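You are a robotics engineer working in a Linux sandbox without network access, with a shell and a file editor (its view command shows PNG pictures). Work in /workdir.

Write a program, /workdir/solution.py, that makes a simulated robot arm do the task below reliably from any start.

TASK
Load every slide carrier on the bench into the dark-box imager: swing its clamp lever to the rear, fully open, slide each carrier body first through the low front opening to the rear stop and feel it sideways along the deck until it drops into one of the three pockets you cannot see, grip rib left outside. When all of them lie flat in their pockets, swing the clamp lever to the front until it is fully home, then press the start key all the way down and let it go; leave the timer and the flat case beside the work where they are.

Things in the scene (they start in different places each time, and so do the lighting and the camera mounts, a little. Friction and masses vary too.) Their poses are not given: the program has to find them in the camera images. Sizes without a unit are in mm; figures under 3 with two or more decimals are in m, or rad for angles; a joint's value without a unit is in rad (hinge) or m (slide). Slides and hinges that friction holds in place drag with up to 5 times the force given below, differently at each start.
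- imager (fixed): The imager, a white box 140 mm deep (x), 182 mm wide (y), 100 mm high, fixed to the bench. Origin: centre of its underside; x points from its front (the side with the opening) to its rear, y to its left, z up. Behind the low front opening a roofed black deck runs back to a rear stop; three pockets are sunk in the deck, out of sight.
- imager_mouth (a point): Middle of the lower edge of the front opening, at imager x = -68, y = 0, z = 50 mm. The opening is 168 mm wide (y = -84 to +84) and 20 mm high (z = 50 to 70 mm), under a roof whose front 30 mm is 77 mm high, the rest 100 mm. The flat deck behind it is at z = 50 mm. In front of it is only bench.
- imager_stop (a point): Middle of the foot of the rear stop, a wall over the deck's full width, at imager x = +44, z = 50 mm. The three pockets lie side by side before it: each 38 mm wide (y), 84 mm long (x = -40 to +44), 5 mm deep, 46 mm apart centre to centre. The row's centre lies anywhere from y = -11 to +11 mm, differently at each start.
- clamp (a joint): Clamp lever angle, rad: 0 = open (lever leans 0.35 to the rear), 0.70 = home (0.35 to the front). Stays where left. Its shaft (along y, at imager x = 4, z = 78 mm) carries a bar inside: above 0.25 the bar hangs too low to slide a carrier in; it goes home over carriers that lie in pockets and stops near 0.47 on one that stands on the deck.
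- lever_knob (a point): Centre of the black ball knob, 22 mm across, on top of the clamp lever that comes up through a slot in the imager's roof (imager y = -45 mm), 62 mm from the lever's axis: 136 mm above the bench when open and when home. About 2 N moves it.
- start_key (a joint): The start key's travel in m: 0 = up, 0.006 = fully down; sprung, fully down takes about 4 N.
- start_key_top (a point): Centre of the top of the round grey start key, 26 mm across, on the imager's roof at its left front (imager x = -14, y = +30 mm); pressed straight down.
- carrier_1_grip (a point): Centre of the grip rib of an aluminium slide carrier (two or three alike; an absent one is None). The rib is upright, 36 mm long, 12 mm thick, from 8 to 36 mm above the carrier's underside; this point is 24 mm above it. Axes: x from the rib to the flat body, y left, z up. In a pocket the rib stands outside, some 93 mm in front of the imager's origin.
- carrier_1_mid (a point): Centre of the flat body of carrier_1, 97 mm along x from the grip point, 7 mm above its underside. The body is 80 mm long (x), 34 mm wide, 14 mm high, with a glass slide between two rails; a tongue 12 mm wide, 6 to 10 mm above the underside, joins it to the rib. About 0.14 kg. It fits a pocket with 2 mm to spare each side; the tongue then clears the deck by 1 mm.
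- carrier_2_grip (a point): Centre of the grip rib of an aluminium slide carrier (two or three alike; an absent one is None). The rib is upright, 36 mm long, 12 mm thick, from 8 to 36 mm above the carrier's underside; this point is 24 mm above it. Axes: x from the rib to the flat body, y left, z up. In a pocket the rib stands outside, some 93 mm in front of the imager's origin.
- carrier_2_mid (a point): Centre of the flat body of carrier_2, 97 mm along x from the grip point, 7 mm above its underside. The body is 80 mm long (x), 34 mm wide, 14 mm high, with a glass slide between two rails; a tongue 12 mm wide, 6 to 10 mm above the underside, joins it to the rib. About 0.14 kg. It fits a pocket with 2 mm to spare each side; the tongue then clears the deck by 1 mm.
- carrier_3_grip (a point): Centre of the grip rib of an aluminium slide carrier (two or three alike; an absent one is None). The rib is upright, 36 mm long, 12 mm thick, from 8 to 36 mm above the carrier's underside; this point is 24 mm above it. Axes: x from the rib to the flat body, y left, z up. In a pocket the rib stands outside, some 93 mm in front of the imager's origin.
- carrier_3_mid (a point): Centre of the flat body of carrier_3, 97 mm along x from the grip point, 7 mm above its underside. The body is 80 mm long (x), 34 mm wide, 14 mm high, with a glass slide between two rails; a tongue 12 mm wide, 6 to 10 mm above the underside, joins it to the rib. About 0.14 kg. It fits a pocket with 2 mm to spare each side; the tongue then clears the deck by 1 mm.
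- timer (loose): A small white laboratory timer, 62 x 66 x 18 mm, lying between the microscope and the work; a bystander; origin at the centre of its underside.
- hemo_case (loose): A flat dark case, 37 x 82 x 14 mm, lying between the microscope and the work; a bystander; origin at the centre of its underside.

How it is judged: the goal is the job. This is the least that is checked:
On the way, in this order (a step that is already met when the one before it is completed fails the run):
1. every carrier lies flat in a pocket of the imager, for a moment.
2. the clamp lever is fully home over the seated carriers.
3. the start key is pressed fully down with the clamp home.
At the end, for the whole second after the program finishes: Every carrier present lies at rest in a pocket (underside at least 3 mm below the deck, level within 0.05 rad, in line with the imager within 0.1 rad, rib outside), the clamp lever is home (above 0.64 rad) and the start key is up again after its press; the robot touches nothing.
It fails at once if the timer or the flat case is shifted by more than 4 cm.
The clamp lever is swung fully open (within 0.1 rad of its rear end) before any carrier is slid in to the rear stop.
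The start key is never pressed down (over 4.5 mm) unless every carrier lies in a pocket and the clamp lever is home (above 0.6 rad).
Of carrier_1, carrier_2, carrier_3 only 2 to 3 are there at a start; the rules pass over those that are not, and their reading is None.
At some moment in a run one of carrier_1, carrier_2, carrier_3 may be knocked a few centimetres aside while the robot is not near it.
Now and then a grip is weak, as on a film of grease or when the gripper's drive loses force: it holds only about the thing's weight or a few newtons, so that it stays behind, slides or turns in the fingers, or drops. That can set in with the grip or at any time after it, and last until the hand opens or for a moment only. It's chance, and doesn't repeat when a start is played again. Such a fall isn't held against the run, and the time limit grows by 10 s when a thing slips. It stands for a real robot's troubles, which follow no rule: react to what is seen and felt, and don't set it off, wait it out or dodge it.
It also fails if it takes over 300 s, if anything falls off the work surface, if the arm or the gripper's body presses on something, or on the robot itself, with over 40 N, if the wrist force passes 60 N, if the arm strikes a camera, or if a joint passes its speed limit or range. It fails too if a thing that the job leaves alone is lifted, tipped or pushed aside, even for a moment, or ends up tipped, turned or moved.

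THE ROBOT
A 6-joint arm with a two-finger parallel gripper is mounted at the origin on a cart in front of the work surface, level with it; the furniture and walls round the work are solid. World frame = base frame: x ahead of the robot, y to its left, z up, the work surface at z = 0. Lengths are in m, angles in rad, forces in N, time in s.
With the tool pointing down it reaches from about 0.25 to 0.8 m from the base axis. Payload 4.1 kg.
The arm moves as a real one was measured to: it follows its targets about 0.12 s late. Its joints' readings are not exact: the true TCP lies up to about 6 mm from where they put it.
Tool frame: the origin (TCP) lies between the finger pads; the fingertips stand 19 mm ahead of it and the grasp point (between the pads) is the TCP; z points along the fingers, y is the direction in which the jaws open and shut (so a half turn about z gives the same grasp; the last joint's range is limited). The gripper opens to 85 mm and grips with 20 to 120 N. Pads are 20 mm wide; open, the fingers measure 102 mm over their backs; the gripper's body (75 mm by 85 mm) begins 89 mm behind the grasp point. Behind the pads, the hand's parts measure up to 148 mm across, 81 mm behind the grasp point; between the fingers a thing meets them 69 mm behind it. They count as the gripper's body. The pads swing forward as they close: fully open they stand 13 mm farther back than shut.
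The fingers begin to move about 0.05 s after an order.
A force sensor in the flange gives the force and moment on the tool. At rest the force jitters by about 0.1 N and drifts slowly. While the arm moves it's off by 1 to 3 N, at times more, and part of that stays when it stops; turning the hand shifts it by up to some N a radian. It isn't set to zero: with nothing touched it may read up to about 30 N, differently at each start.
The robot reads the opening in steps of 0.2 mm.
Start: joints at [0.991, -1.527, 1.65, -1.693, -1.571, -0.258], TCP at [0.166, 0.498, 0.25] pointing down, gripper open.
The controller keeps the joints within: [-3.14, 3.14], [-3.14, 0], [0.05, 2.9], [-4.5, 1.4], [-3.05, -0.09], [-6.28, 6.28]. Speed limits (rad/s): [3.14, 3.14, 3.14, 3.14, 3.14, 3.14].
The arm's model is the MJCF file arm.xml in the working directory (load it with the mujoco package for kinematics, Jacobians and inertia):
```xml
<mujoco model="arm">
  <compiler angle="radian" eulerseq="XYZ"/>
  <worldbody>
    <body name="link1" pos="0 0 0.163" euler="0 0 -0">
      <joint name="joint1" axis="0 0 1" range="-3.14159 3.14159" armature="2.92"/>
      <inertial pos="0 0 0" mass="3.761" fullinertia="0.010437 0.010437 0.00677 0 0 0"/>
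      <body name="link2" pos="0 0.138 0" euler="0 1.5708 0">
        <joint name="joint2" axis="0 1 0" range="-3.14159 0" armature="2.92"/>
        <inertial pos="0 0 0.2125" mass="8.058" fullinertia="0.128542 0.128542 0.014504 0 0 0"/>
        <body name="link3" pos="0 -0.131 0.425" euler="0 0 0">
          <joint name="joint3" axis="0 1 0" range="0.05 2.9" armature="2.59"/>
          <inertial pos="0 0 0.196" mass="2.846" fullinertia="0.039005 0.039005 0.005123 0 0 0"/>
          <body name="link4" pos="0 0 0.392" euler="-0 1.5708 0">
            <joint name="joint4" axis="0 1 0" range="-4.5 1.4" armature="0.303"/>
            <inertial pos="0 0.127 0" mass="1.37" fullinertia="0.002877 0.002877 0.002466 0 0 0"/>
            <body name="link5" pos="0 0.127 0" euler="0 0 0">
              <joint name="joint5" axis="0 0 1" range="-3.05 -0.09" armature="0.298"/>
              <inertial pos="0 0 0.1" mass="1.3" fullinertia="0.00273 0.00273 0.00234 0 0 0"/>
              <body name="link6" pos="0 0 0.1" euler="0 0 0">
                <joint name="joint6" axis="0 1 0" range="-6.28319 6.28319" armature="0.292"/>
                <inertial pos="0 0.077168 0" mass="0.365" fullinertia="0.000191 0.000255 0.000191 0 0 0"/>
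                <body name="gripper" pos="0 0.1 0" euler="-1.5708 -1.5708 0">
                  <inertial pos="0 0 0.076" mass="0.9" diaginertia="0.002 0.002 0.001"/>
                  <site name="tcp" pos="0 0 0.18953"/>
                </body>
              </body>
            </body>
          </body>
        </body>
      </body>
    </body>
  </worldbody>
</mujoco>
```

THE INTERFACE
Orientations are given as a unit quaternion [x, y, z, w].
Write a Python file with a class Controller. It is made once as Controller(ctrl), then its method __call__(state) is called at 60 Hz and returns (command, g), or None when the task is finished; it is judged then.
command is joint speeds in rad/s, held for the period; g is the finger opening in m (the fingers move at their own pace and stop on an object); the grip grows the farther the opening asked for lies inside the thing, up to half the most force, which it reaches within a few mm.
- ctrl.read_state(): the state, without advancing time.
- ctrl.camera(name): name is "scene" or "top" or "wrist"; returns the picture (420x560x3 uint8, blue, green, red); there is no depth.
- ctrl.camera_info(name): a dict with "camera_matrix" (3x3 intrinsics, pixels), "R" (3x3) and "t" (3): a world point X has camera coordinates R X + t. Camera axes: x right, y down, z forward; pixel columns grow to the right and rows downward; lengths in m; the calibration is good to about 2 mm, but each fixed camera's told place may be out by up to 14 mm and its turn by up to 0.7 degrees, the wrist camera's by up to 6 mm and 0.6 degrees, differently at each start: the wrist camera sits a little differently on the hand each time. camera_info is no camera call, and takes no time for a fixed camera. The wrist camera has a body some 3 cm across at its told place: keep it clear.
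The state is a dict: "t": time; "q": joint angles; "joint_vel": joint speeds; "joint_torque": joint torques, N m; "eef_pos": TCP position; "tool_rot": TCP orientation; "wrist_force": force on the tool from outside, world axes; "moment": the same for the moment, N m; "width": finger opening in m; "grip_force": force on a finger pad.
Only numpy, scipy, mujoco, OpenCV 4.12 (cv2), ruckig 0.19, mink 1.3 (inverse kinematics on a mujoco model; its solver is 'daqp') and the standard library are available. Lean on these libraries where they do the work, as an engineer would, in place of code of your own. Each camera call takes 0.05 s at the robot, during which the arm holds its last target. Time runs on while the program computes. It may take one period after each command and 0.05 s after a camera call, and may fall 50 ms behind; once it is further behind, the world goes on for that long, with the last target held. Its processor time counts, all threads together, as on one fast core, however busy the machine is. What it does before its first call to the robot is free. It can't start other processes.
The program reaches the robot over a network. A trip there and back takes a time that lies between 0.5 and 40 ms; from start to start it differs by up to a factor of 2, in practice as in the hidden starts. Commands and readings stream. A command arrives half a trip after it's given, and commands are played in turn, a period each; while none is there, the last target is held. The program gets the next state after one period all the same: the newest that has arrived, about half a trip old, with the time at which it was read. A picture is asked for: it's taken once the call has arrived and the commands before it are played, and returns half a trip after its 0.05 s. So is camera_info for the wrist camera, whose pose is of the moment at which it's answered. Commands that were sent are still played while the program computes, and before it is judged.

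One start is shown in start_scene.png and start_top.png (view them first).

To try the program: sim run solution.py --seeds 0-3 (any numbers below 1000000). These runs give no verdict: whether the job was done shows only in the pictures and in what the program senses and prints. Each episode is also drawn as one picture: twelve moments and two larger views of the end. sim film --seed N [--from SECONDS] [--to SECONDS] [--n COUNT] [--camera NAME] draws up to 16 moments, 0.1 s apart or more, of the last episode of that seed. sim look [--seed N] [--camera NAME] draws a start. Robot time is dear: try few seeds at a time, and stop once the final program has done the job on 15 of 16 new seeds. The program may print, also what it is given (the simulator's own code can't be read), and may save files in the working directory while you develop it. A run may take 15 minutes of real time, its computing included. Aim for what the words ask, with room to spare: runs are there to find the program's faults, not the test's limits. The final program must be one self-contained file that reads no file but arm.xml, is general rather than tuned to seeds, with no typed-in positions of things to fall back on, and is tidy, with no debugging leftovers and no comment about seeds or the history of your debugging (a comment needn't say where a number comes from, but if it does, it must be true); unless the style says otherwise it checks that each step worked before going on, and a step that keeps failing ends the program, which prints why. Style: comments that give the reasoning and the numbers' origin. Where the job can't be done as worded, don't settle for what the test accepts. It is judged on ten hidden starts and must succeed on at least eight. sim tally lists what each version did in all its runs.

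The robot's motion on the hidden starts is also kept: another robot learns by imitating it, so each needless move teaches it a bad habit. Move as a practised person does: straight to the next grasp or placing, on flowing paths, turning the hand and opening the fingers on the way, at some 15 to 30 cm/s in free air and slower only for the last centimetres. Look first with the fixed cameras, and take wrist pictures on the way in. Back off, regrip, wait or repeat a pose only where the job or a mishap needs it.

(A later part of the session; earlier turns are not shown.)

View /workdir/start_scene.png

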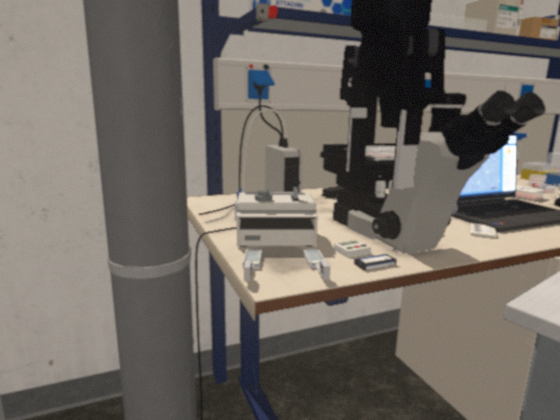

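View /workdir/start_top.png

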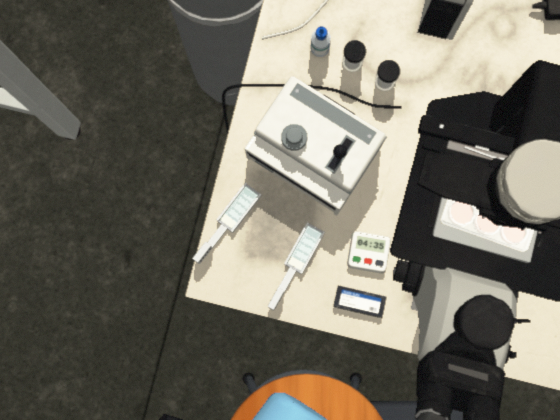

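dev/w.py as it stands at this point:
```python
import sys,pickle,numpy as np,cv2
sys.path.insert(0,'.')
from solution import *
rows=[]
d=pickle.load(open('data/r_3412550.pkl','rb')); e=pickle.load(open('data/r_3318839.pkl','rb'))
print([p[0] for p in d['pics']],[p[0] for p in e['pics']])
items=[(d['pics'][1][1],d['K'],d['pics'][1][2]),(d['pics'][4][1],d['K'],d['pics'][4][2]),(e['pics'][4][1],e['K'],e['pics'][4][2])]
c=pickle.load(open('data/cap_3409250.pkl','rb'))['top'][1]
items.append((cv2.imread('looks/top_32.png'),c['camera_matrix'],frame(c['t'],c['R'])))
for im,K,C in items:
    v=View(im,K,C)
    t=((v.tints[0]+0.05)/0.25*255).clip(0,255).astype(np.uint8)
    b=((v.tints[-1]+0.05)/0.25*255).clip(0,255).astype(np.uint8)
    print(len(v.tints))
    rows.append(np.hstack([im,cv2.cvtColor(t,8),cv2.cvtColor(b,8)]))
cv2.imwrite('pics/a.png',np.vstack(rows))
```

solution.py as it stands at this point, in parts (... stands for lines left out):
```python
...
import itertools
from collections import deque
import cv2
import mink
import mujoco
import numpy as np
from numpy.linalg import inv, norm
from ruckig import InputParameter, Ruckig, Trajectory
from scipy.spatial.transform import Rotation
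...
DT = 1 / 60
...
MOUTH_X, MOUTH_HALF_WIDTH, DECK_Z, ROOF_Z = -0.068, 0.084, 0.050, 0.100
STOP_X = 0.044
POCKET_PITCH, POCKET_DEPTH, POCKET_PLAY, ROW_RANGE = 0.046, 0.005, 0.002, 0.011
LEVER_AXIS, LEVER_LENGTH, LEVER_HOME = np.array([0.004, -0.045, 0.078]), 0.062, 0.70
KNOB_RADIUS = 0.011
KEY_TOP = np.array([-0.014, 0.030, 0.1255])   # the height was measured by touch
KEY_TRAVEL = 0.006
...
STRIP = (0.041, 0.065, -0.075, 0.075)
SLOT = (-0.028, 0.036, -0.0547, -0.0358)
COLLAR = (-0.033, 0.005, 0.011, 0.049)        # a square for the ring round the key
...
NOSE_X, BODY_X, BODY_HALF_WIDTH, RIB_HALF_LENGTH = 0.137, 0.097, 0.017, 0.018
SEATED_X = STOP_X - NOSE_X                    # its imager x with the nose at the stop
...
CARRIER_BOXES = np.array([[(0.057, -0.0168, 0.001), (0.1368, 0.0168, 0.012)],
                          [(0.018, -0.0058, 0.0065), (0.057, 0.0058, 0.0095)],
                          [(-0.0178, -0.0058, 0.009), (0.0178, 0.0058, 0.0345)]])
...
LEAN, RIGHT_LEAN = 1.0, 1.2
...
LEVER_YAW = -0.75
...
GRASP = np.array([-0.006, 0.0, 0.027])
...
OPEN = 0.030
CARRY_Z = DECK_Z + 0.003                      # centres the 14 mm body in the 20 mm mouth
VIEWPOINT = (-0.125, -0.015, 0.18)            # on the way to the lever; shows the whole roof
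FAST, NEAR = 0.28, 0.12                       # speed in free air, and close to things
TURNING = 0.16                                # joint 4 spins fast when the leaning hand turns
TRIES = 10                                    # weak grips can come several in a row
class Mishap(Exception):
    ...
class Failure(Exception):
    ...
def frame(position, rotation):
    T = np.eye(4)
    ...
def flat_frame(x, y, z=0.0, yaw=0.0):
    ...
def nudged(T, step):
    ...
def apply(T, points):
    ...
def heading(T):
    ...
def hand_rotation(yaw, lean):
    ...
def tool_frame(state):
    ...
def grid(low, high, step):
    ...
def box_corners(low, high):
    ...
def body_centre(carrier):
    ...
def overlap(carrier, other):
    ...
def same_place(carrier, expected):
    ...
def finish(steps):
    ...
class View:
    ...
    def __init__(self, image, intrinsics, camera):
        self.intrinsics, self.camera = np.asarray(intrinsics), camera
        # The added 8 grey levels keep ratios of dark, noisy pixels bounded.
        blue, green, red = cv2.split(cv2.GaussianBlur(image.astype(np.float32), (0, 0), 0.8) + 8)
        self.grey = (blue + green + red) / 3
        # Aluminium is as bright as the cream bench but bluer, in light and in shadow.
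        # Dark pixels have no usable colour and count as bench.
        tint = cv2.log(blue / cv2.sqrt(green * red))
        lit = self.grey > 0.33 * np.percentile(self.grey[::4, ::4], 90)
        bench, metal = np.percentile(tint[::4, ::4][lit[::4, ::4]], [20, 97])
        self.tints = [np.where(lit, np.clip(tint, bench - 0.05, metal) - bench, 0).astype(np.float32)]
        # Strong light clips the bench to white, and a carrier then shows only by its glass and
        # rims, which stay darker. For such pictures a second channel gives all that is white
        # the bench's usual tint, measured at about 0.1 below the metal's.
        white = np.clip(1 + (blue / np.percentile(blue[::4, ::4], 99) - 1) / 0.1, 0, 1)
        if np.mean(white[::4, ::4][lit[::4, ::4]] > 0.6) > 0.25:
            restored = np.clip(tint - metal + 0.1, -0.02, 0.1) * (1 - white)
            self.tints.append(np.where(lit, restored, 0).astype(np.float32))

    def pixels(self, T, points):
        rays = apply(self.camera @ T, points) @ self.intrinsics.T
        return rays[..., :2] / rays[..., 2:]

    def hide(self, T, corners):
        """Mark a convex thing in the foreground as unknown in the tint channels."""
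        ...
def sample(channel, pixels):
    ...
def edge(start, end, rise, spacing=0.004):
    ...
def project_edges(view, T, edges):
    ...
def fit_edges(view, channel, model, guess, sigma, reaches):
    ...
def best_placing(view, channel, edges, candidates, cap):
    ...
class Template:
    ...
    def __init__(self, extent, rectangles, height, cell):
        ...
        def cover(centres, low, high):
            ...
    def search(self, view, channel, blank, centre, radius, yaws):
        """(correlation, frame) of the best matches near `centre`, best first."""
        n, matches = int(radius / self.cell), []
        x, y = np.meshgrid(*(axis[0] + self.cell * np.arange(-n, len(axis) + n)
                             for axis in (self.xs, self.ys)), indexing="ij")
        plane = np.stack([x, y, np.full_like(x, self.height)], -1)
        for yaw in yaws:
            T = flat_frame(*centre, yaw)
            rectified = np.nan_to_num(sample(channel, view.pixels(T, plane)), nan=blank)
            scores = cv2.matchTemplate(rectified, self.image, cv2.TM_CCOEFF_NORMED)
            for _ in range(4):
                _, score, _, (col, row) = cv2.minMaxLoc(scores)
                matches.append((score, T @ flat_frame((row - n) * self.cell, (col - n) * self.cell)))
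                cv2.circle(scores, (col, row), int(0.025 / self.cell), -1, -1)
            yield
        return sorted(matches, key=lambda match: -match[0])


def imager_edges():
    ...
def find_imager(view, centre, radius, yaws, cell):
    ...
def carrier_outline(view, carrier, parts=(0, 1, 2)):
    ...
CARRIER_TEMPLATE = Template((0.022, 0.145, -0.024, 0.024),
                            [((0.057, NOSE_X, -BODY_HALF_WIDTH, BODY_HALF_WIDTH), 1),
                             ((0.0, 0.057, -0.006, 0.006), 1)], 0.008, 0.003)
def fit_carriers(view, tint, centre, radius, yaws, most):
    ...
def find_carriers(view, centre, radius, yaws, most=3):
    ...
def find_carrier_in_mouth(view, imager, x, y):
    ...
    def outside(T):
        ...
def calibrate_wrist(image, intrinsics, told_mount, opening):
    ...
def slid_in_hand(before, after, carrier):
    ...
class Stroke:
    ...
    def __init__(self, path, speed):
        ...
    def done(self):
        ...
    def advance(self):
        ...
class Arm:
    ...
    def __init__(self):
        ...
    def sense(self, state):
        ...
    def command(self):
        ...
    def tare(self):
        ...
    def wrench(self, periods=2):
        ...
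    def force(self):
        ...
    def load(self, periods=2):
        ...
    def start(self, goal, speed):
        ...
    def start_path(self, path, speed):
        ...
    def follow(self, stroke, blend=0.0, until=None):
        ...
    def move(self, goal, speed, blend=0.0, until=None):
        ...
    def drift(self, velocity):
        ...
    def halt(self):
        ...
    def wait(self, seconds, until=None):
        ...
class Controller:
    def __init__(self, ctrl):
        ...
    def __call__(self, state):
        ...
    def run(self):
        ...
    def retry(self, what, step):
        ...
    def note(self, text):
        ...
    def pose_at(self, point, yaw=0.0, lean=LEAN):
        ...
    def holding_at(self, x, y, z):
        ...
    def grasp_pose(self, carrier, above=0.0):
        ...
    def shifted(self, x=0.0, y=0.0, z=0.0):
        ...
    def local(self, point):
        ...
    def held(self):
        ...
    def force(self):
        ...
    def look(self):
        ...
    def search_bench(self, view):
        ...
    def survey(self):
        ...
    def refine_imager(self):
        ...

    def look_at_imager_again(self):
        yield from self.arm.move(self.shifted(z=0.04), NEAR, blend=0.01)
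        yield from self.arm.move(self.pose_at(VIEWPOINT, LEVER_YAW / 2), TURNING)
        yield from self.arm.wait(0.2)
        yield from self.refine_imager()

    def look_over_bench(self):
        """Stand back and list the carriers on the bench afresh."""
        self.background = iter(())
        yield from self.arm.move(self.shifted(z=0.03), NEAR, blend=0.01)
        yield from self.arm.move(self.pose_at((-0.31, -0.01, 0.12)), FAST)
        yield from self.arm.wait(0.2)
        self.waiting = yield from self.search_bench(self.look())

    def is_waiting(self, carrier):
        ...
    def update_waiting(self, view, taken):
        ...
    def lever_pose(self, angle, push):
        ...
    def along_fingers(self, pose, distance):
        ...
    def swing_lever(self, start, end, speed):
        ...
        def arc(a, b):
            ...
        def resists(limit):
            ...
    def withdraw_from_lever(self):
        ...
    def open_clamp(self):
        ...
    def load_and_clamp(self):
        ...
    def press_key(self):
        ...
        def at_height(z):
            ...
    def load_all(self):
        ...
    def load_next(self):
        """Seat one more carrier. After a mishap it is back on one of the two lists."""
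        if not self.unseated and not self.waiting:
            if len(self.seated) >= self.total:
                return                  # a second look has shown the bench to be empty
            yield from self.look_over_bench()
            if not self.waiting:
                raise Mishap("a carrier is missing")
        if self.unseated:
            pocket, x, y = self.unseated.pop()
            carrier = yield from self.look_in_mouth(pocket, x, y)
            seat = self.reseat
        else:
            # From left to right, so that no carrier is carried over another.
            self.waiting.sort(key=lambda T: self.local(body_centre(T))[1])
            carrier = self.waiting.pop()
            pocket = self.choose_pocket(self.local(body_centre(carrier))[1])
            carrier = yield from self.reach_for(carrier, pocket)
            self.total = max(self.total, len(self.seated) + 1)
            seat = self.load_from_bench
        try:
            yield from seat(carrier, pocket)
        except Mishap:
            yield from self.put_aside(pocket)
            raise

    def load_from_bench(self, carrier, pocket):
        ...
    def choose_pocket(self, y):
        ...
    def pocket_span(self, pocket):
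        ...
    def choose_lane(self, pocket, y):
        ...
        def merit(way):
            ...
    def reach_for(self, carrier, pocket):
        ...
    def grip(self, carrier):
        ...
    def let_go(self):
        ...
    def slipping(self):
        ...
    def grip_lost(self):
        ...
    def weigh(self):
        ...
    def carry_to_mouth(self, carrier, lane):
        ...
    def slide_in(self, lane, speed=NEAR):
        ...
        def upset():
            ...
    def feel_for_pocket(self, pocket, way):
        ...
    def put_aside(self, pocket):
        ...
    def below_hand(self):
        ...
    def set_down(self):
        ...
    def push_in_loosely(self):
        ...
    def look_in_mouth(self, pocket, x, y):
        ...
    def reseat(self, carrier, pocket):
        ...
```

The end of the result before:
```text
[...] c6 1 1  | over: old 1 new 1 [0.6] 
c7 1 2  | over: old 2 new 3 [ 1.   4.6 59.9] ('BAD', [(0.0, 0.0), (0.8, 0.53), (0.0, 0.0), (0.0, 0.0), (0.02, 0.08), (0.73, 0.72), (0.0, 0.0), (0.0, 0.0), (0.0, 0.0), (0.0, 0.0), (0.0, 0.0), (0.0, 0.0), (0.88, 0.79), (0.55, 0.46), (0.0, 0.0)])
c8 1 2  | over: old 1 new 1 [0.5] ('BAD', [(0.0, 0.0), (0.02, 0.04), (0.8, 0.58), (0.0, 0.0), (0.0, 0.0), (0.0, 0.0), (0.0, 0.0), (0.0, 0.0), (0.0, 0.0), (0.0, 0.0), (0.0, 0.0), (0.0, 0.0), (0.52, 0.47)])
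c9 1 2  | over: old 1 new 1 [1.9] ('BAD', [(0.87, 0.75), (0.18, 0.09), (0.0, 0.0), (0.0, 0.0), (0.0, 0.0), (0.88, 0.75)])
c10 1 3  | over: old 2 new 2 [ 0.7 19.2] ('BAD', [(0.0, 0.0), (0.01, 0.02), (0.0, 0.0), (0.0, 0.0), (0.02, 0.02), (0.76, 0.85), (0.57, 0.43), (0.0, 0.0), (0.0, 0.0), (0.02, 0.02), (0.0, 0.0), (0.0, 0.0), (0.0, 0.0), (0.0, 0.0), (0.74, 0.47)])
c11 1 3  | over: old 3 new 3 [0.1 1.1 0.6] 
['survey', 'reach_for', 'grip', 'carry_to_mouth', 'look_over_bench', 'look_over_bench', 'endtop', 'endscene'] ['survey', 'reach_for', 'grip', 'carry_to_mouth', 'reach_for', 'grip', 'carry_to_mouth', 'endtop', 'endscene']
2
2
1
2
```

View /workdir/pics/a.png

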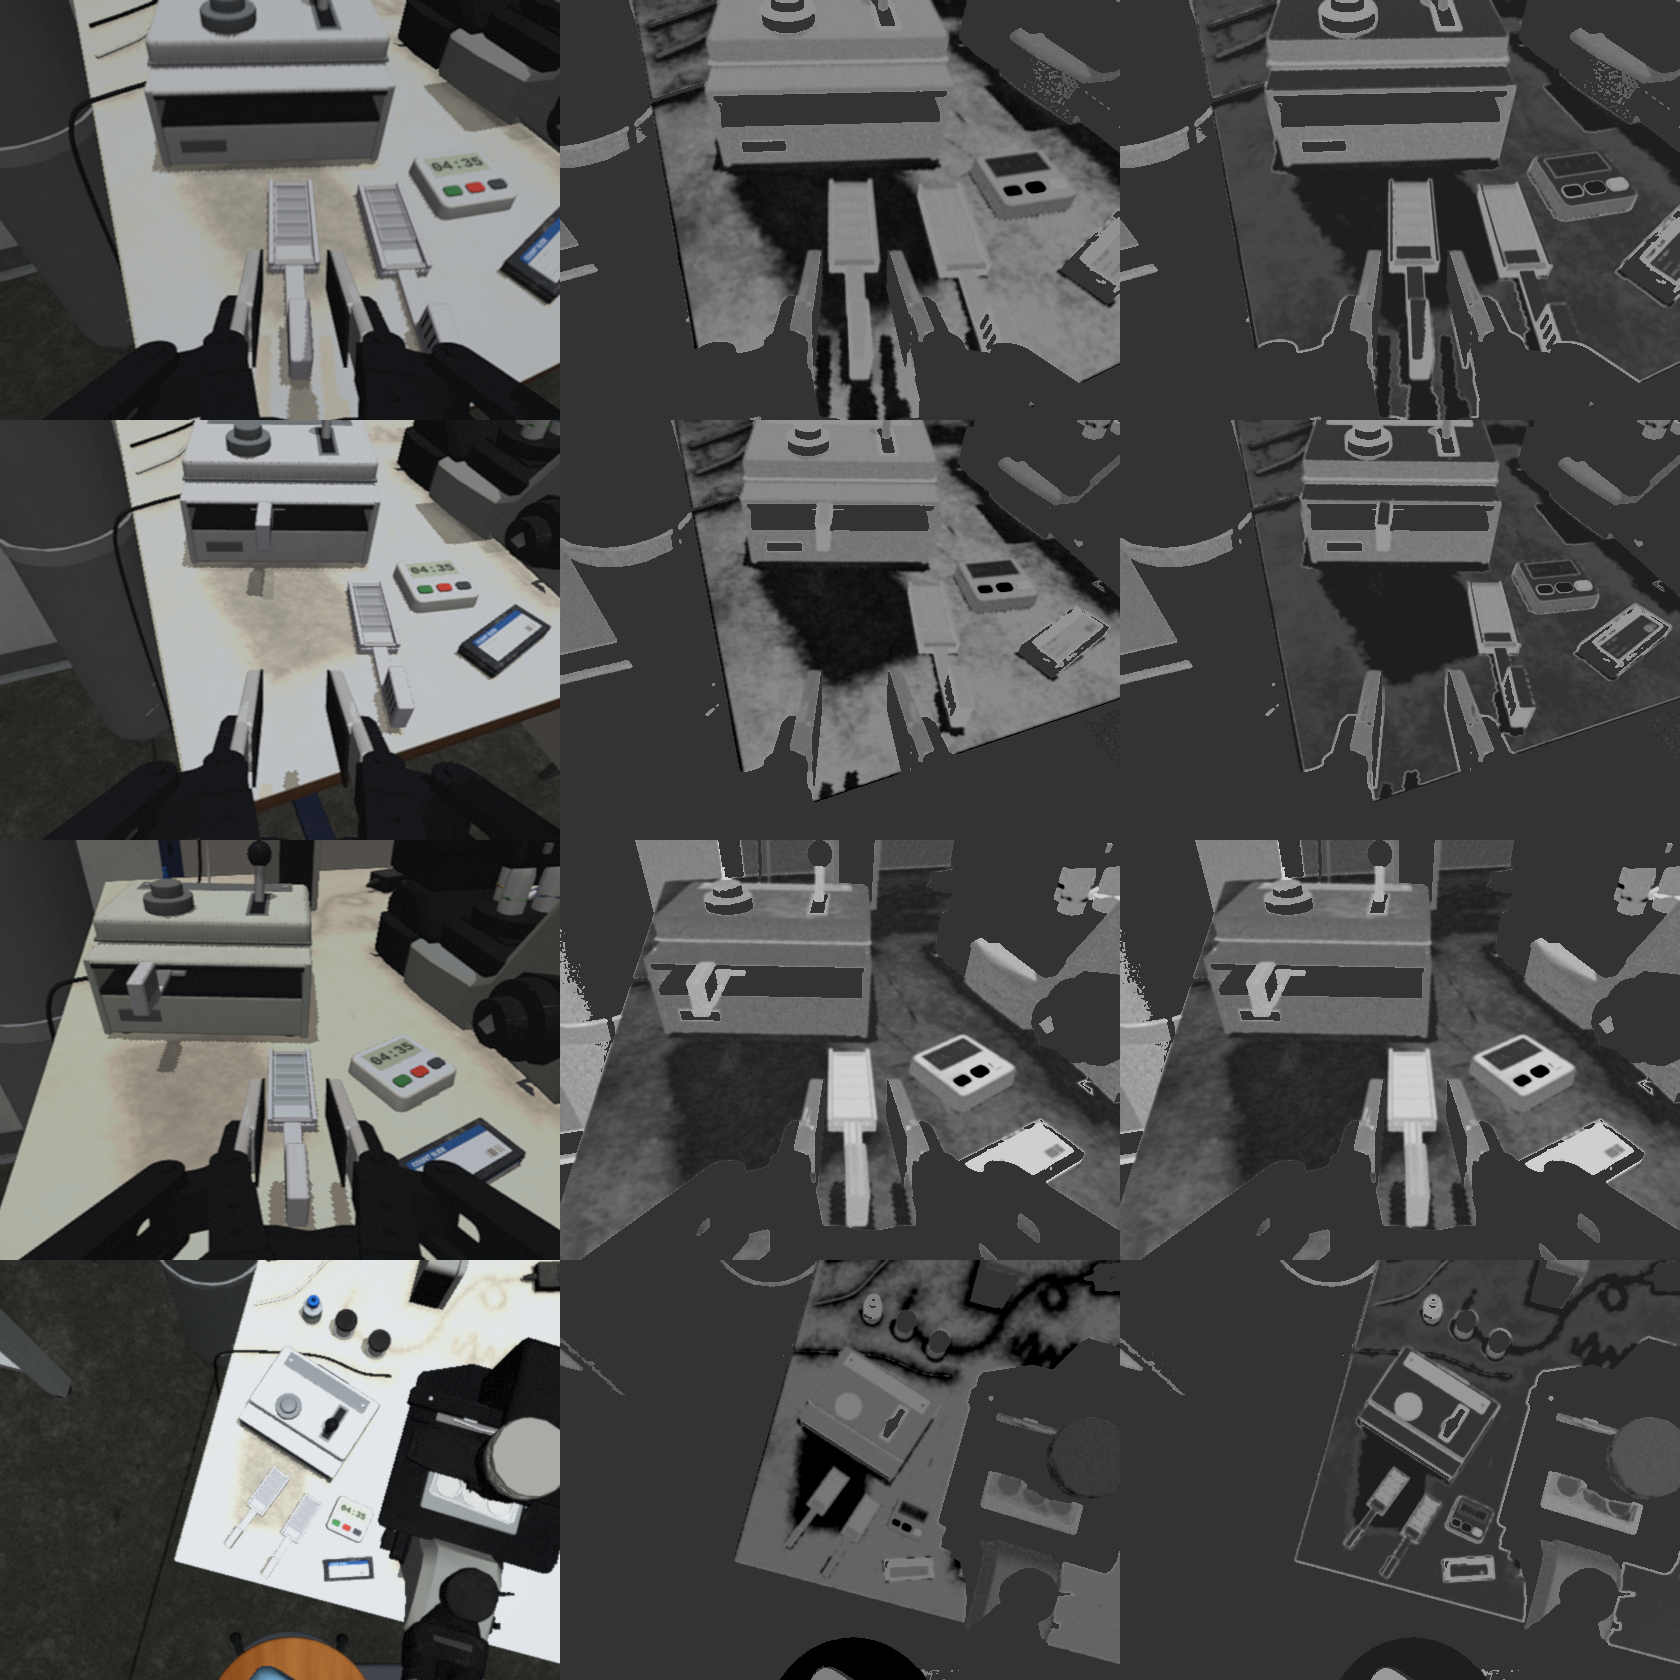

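```bash
cd /workdir && python - <<'E'
s=open('solution.py').read()
a='''            scores = cv2.matchTemplate(rectified, self.image, cv2.TM_CCOEFF_NORMED)
'''
b='''            # OpenCV judges flatness relative to the mean: a patch of zeros would score at random.
            scores = cv2.matchTemplate(rectified + 1, self.image, cv2.TM_CCOEFF_NORMED)
'''
assert a in s; s=s.replace(a,b)
open('solution.py','w').write(s)
E
python dev/top.py
```

View /workdir/pics/b.png

```text
100 1 2  | over: old 2 new 2 [0.5 1.1] 
101 1 2  | over: old 2 new 2 [0.5 0.5] 
102 1 2  | over: old 1 new 1 [0.8] ('BAD', [(0.38, 0.51), (0.49, 0.43)])
103 1 2  | over: old 1 new 1 [0.1] ('BAD', [(0.94, 0.75), (0.67, 0.55), (0.46, 0.31)])
104 1 2  | over: old 0 new 0 [] ('BAD', [])
105 1 2  | over: old 0 new 1 [0.8] ('BAD', [(0.62, 0.37), (0.55, 0.26)])
106 1 2  | over: old 2 new 2 [0.2 0.6] 
107 1 3  | over: old 2 new 2 [ 0.2 22.2] ('BAD', [(0.8, 0.53), (0.59, 0.49)])
108 1 2  | over: old 1 new 1 [0.4] ('BAD', [(0.79, 0.49)])
109 1 3  | over: old 2 new 2 [ 0.6 14.1] ('BAD', [(0.71, 0.68), (0.66, 0.6)])
110 1 2  | over: old 2 new 2 [0.1 0.7] 
111 1 2  | over: old 2 new 2 [1.8 0.4] 
112 1 2  | over: old 2 new 2 [0.3 0.4] 
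113 1 2  | over: old 2 new 2 [0.8 0.5] 
114 2 2 [(0.93, 0.81), (0.76, 0.7), (0.95, 0.89), (0.6, 0.31)] | over: old 1 new 1 [0.1] ('BAD', [(0.74, 0.64)])
115 2 2 [(0.75, 0.79), (0.83, 0.76), (0.54, 0.06), (0.61, 0.2), (0.46, 0.48)] | over: old 0 new 0 [] ('BAD', [(0.48, 0.33)])
116 1 3  | over: old 1 new 1 [1.] ('BAD', [(0.85, 0.87), (0.78, 0.64)])
117 1 2  | over: old 1 new 1 [0.2] ('BAD', [(0.58, 0.63)])
118 1 3  | over: old 3 new 3 [0.2 0.2 1. ] 
119 1 3  | over: old 1 new 1 [0.4] ('BAD', [(0.67, 0.52)])
120 1 2  | over: old 1 new 1 [0.8] ('BAD', [(0.84, 0.77), (0.8, 0.74), (0.37, 0.45)])
121 1 3  | over: old 3 new 3 [0.2 1.8 1.5] 
122 1 3  | over: old 1 new 1 [0.4] ('BAD', [(0.77, 0.6)])
123 1 2  | over: old 2 new 2 [0.4 0.4] 
124 1 2  | over: old 1 new 1 [19.4] ('BAD', [(0.57, 0.43)])
125 1 2  | over: old 1 new 1 [1.8] ('BAD', [(0.76, 0.68), (0.81, 0.64)])
126 1 3  | over: old 2 new 3 [0.6 2.  0.8] 
127 1 3  | over: old 2 new 2 [0.5 1.4] ('BAD', [(0.75, 0.68), (0.66, 0.53)])
128 1 2  | over: old 0 new 0 [] ('BAD', [])
129 1 3  | over: old 2 new 2 [0.4 2. ] ('BAD', [(0.84, 0.81), (0.81, 0.68)])
130 1 2  | over: old 2 new 2 [0.2 0.5] 
131 1 3  | over: old 2 new 2 [0.7 1. ] ('BAD', [(0.72, 0.75), (0.84, 0.64), (0.8, 0.53)])
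132 1 2  | over: old 2 new 2 [0.2 0.4] 
133 1 2  | over: old 2 new 2 [0.4 0.3] 
134 1 3  | over: old 1 new 1 [0.2] ('BAD', [(0.91, 0.96), (0.29, 0.09), (0.89, 0.94)])
135 1 2  | over: old 2 new 2 [0.8 0.8] 
136 1 2  | over: old 1 new 1 [0.9] ('BAD', [(0.68, 0.49), (0.56, 0.25), (0.27, 0.19)])
137 1 2  | over: old 1 new 2 [0.1 1.3] 
138 1 3  | over: old 1 new 1 [0.2] ('BAD', [(0.73, 0.57)])
139 1 3  | over: old 2 new 2 [0.7 1.5] ('BAD', [(0.68, 0.49), (0.62, 0.47), (0.32, 0.02)])
140 1 3  | over: old 2 new 2 [1.  1.2] ('BAD', [(0.63, 0.5), (0.47, 0.45), (0.53, 0.0)])
141 1 2  | over: old 2 new 2 [0.7 0.5] 
142 1 3  | over: old 1 new 1 [0.6] ('BAD', [(0.83, 0.61), (0.5, 0.22)])
143 1 3  | over: old 1 new 1 [0.7] ('BAD', [(0.82, 0.7), (0.65, 0.4), (0.59, 0.28)])
144 1 2  | over: old 1 new 1 [0.7] ('BAD', [(0.81, 0.77), (0.7, 0.51)])
145 1 2  | over: old 1 new 1 [0.8] ('BAD', [(0.88, 0.85), (0.75, 0.56)])
146 1 2  | over: old 1 new 1 [1.3] ('BAD', [(0.55, 0.38)])
147 1 3  | over: old 1 new 1 [0.7] ('BAD', [(0.86, 0.87)])
32 2 2 [(0.75, 0.75), (0.82, 0.7), (0.69, 0.53)] | over: old 1 new 2 [0.6 0.4] 
c0 2 3 [(0.84, 0.72), (0.91, 0.83), (0.83, 0.79), (0.73, 0.55), (0.67, 0.35), (0.52, 0.36)] | over: old 2 new 2 [1.  0.7] ('BAD', [(0.73, 0.6), (0.59, 0.41), (0.74, 0.38), (0.61, 0.3), (0.34, 0.36)])
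c1 1 3  | over: old 2 new 2 [0.4 0.9] ('BAD', [(0.84, 0.75), (0.59, 0.52), (0.85, 0.7), (0.58, 0.41), (0.4, 0.32)])
c2 1 3  | over: old 2 new 2 [0.8 0.8] ('BAD', [(0.77, 0.64), (0.57, 0.3), (0.5, 0.54)])
c3 1 3  | over: old 1 new 1 [0.3] ('BAD', [(0.8, 0.6), (0.27, 0.02)])
c4 1 3  | over: old 2 new 2 [0.7 0.8] ('BAD', [(0.87, 0.57), (0.7, 0.4)])
c5 1 3  | over: old 1 new 1 [0.5] ('BAD', [(0.86, 0.79), (0.32, 0.04), (0.64, 0.3)])
c6 1 2  | over: old 1 new 1 [0.6] ('BAD', [(0.81, 0.79), (0.26, 0.09), (0.9, 0.87)])
c7 1 3  | over: old 2 new 3 [0.9 4.7 6.9] 
c8 1 2  | over: old 1 new 1 [0.5] ('BAD', [(0.84, 0.6), (0.56, 0.43)])
c9 1 2  | over: old 1 new 1 [2.1] ('BAD', [(0.8, 0.77), (0.9, 0.77)])
c10 1 3  | over: old 2 new 2 [ 1.  19.2] ('BAD', [(0.77, 0.81), (0.55, 0.4), (0.77, 0.47)])
c11 1 3  | over: old 3 new 3 [0.3 0.9 0.4]
```

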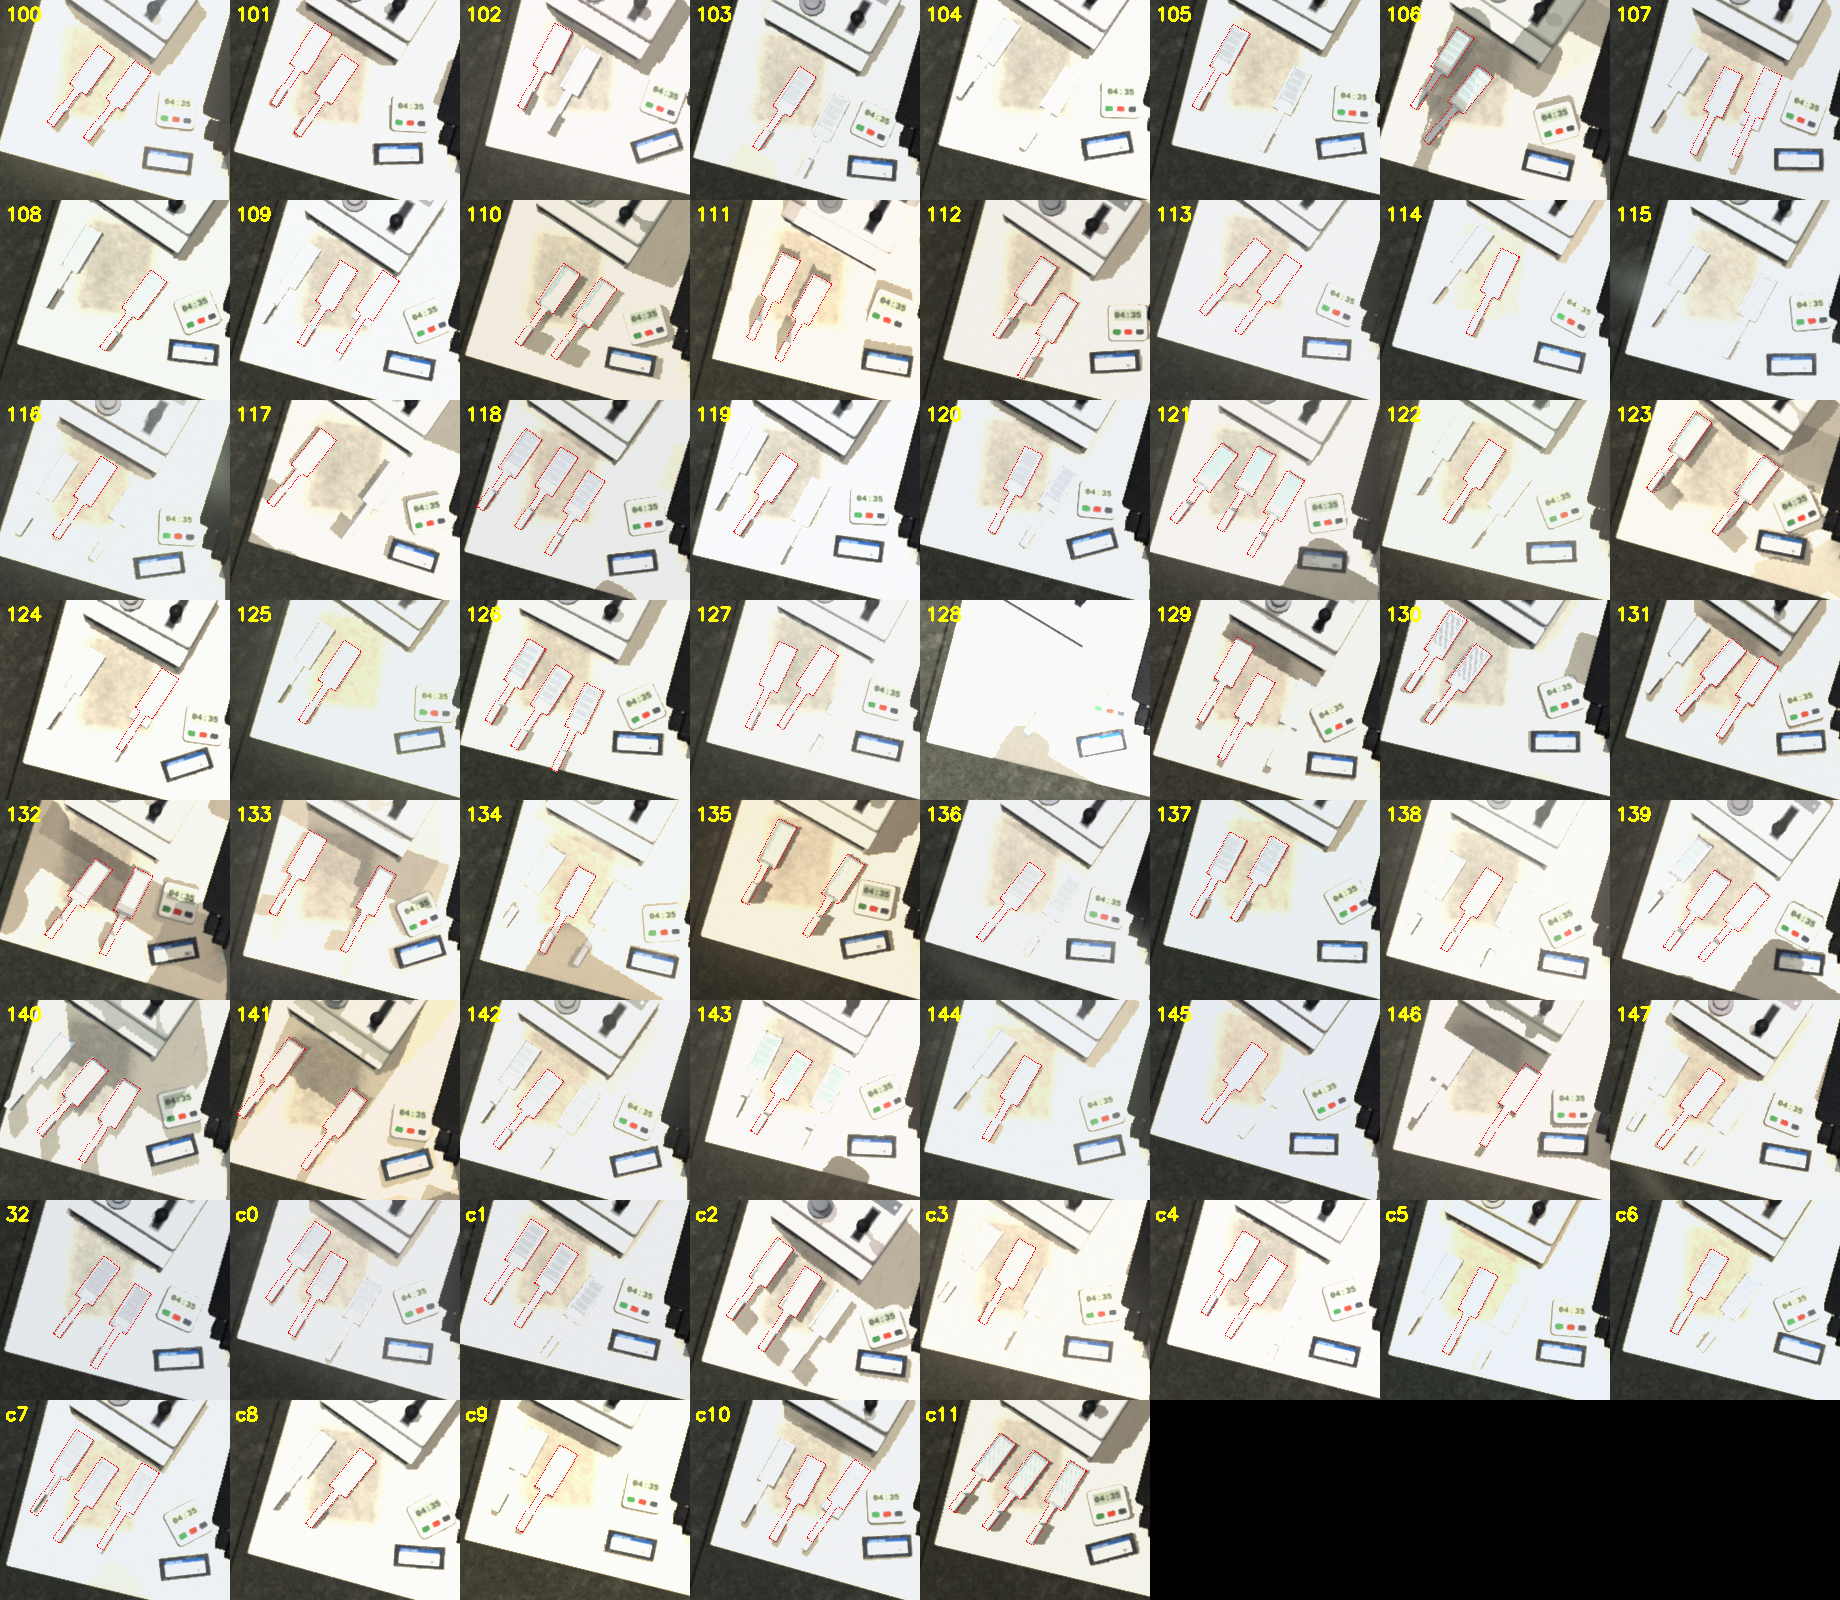

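```bash
cd /workdir && python - <<'E'
s=open('solution.py').read()
a=s[s.index("        # Strong light clips the bench to white, and"):s.index("    def pixels(self")]
b='''        # Strong light clips the bench to white, its blue last. A carrier then shows only by its
        # glass and rims, which stay a few per cent darker. For such pictures a second channel
        # gives all that is clipped the bench's usual tint, measured at 0.1 below the metal's.
        if np.mean(blue[lit] > 0.96 * np.percentile(blue[::4, ::4], 99)) > 0.25:
            unclipped = np.clip((1 - red / np.percentile(red[::4, ::4], 99)) / 0.04, 0, 1)
            self.tints.append(np.where(lit, np.clip(tint - metal + 0.1, 0, 0.1) * unclipped, 0)
                              .astype(np.float32))

'''
s=s.replace(a,b)
open('solution.py','w').write(s)
E
python dev/top.py | egrep '^(103|105|114|115|120|136|137|118|142|143|32|c0|c1|c6|c7) '; python dev/w.py
cat > dev/wr.py <<'E'
import sys,glob,pickle,numpy as np,cv2,importlib.util,time
sys.path.insert(0,'.'); sys.path.insert(0,'dev')
import solution as S, old_solution as O
from solution import *
Q=[]
_ff=S.fit_edges
def ff(*a):
    T,q=yield from _ff(*a); Q.append(round(float(q),2)); return T,q
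S.fit_edges=ff
np.set_printoptions(precision=1,suppress=True)
for f in sorted(glob.glob('data/r_*.pkl')):
    d=pickle.load(open(f,'rb')); I=d['I']
    for tag,im,C,st in d['pics']:
        if tag not in('reach_for','look_over_bench'): continue
        out=[]
        for M in (O,S):
            t=time.process_time(); v=M.View(im,d['K'],C); tv=time.process_time()-t
            for side in (1,-1):
                inner=side*st['width']/2
                v.hide(tool_frame(st),box_corners((-0.011,inner,-0.05),(0.011,inner+side*0.009,0.02)))
            Q.clear()
            R=finish(M.find_carriers(v,apply(I,(-0.24,-0.01,0)),0.16,heading(I)+grid(-0.96,0.96,0.08)))
            out.append(sorted([(round((inv(I)@T)[1,3]*1e3,1),round((inv(I)@T)[0,3]*1e3,1),round(heading(inv(I)@T),3)) for T in R]))
        same=str(out[0])==str(out[1])
        print(f[7:-4],tag,len(v.tints),'%.0fms'%(tv*1e3),'same' if same else '',np.array(out[0]).tolist(),'' if same else np.array(out[1]).tolist(),list(zip(Q[::2],Q[1::2])) if len(v.tints)>1 else '')
E
python dev/wr.py
```

View /workdir/pics/a.png

```text
103 1 2  | over: old 1 new 1 [0.1] ('BAD', [(0.91, 0.89), (0.77, 0.58), (0.57, 0.34)])
105 1 2  | over: old 0 new 2 [2.9 0.9] 
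114 2 2 [(0.93, 0.81), (0.76, 0.7), (0.86, 0.85), (0.92, 0.87)] | over: old 1 new 1 [0.6] ('BAD', [(0.76, 0.68)])
115 2 2 [(0.75, 0.79), (0.83, 0.76), (0.54, 0.06), (0.84, 0.62), (0.82, 0.91)] | over: old 0 new 0 [] ('BAD', [])
118 1 3  | over: old 3 new 3 [0.2 1.  0.3] 
120 1 2  | over: old 1 new 1 [0.8] ('BAD', [(0.85, 0.79), (0.7, 0.77), (0.35, 0.43)])
136 1 2  | over: old 1 new 1 [0.9] ('BAD', [(0.69, 0.51), (0.47, 0.3), (0.18, 0.19)])
137 1 2  | over: old 1 new 1 [0.1] ('BAD', [(0.92, 0.91), (0.69, 0.43), (0.59, 0.2)])
142 1 3  | over: old 1 new 1 [0.5] ('BAD', [(0.86, 0.69), (0.67, 0.54), (0.62, 0.3), (0.45, 0.23)])
143 1 3  | over: old 1 new 1 [0.5] ('BAD', [(0.8, 0.6), (0.53, 0.2), (0.52, 0.34), (0.3, 0.19)])
32 2 2 [(0.75, 0.75), (0.82, 0.75), (0.53, 0.6)] | over: old 1 new 2 [0.8 6.7] 
c0 2 3 [(0.84, 0.72), (0.91, 0.83), (0.83, 0.79), (0.9, 0.77), (0.88, 0.93), (0.82, 0.79)] | over: old 2 new 3 [0.8 0.7 2.9] 
c1 1 3  | over: old 2 new 3 [0.1 0.9 1.3] 
c6 1 2  | over: old 1 new 2 [0.4 1.3] 
c7 1 3  | over: old 2 new 2 [1.2 4.7] ('BAD', [(0.82, 0.6), (0.73, 0.75), (0.61, 0.31), (0.69, 0.57), (0.6, 0.42)])
['survey', 'reach_for', 'grip', 'carry_to_mouth', 'look_over_bench', 'look_over_bench', 'endtop', 'endscene'] ['survey', 'reach_for', 'grip', 'carry_to_mouth', 'reach_for', 'grip', 'carry_to_mouth', 'endtop', 'endscene']
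2
2
1
2
2878000 reach_for 1 14ms same [[41.8, -227.3, 0.047]]  
2878000 reach_for 1 19ms same [[42.0, -227.9, 0.039]]  
2878000 reach_for 1 37ms same [[42.8, -228.6, 0.026]]  
2878000 reach_for 1 24ms same [[-16.3, -254.2, -0.005]]  
2943733 reach_for 1 13ms same [[-77.7, -233.0, 0.011], [-12.1, -245.0, -0.006], [37.4, -252.0, 0.076]]  
2943733 reach_for 1 15ms same [[-77.8, -232.4, 0.012], [-12.1, -243.0, -0.013]]  
2943733 reach_for 1 17ms same [[-77.8, -231.5, 0.014]]  
3050285 reach_for 1 9ms same [[-83.3, -222.8, -0.023], [-28.0, -244.0, 0.068], [52.7, -228.2, -0.062]]  
3050285 reach_for 1 7ms same [[-83.0, -222.8, -0.027], [-27.3, -243.2, 0.058]]  
3050285 reach_for 1 9ms same [[-82.3, -221.7, -0.034]]  
3123865 reach_for 1 15ms same [[-86.1, -247.8, 0.028], [-22.6, -217.0, 0.042], [52.9, -218.2, -0.032]]  
3123865 reach_for 1 9ms same [[-21.5, -216.0, 0.034]]  
3123865 reach_for 1 8ms same [[-86.0, -245.7, 0.034]]  
3208692 reach_for 1 18ms same [[-76.2, -238.0, -0.079], [-24.8, -236.0, 0.075]]  
3208692 reach_for 1 13ms same [[-76.4, -236.7, -0.075]]  
3318839 reach_for 1 23ms same [[-79.7, -232.0, 0.027], [51.9, -248.5, -0.054]]  
3318839 reach_for 1 16ms same [[-79.5, -230.9, 0.042]]  
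3412550 reach_for 2 17ms  [] [[-9.8, -232.9, -0.027]] [(0.33, 0.13), (0.69, 0.64), (0.43, 0.29)]
3412550 look_over_bench 2 21ms  [] [[-87.4, -240.5, 0.038]] [(0.05, 0.05), (0.7, 0.85)]
3412550 look_over_bench 2 16ms  [] [[-87.3, -240.7, 0.024]] [(0.12, 0.05), (0.66, 0.79)]
3517295 reach_for 2 19ms  [[-18.9, -219.7, -0.015]] [[-18.9, -219.7, -0.015], [49.6, -227.5, 0.02]] [(0.68, 0.55), (0.43, 0.2), (0.58, 0.55), (0.65, 0.73), (0.39, 0.08)]
3517295 reach_for 1 26ms same [[-18.7, -218.9, -0.012]]  
3517295 reach_for 1 16ms same [[-37.8, -256.5, -0.004]]
```

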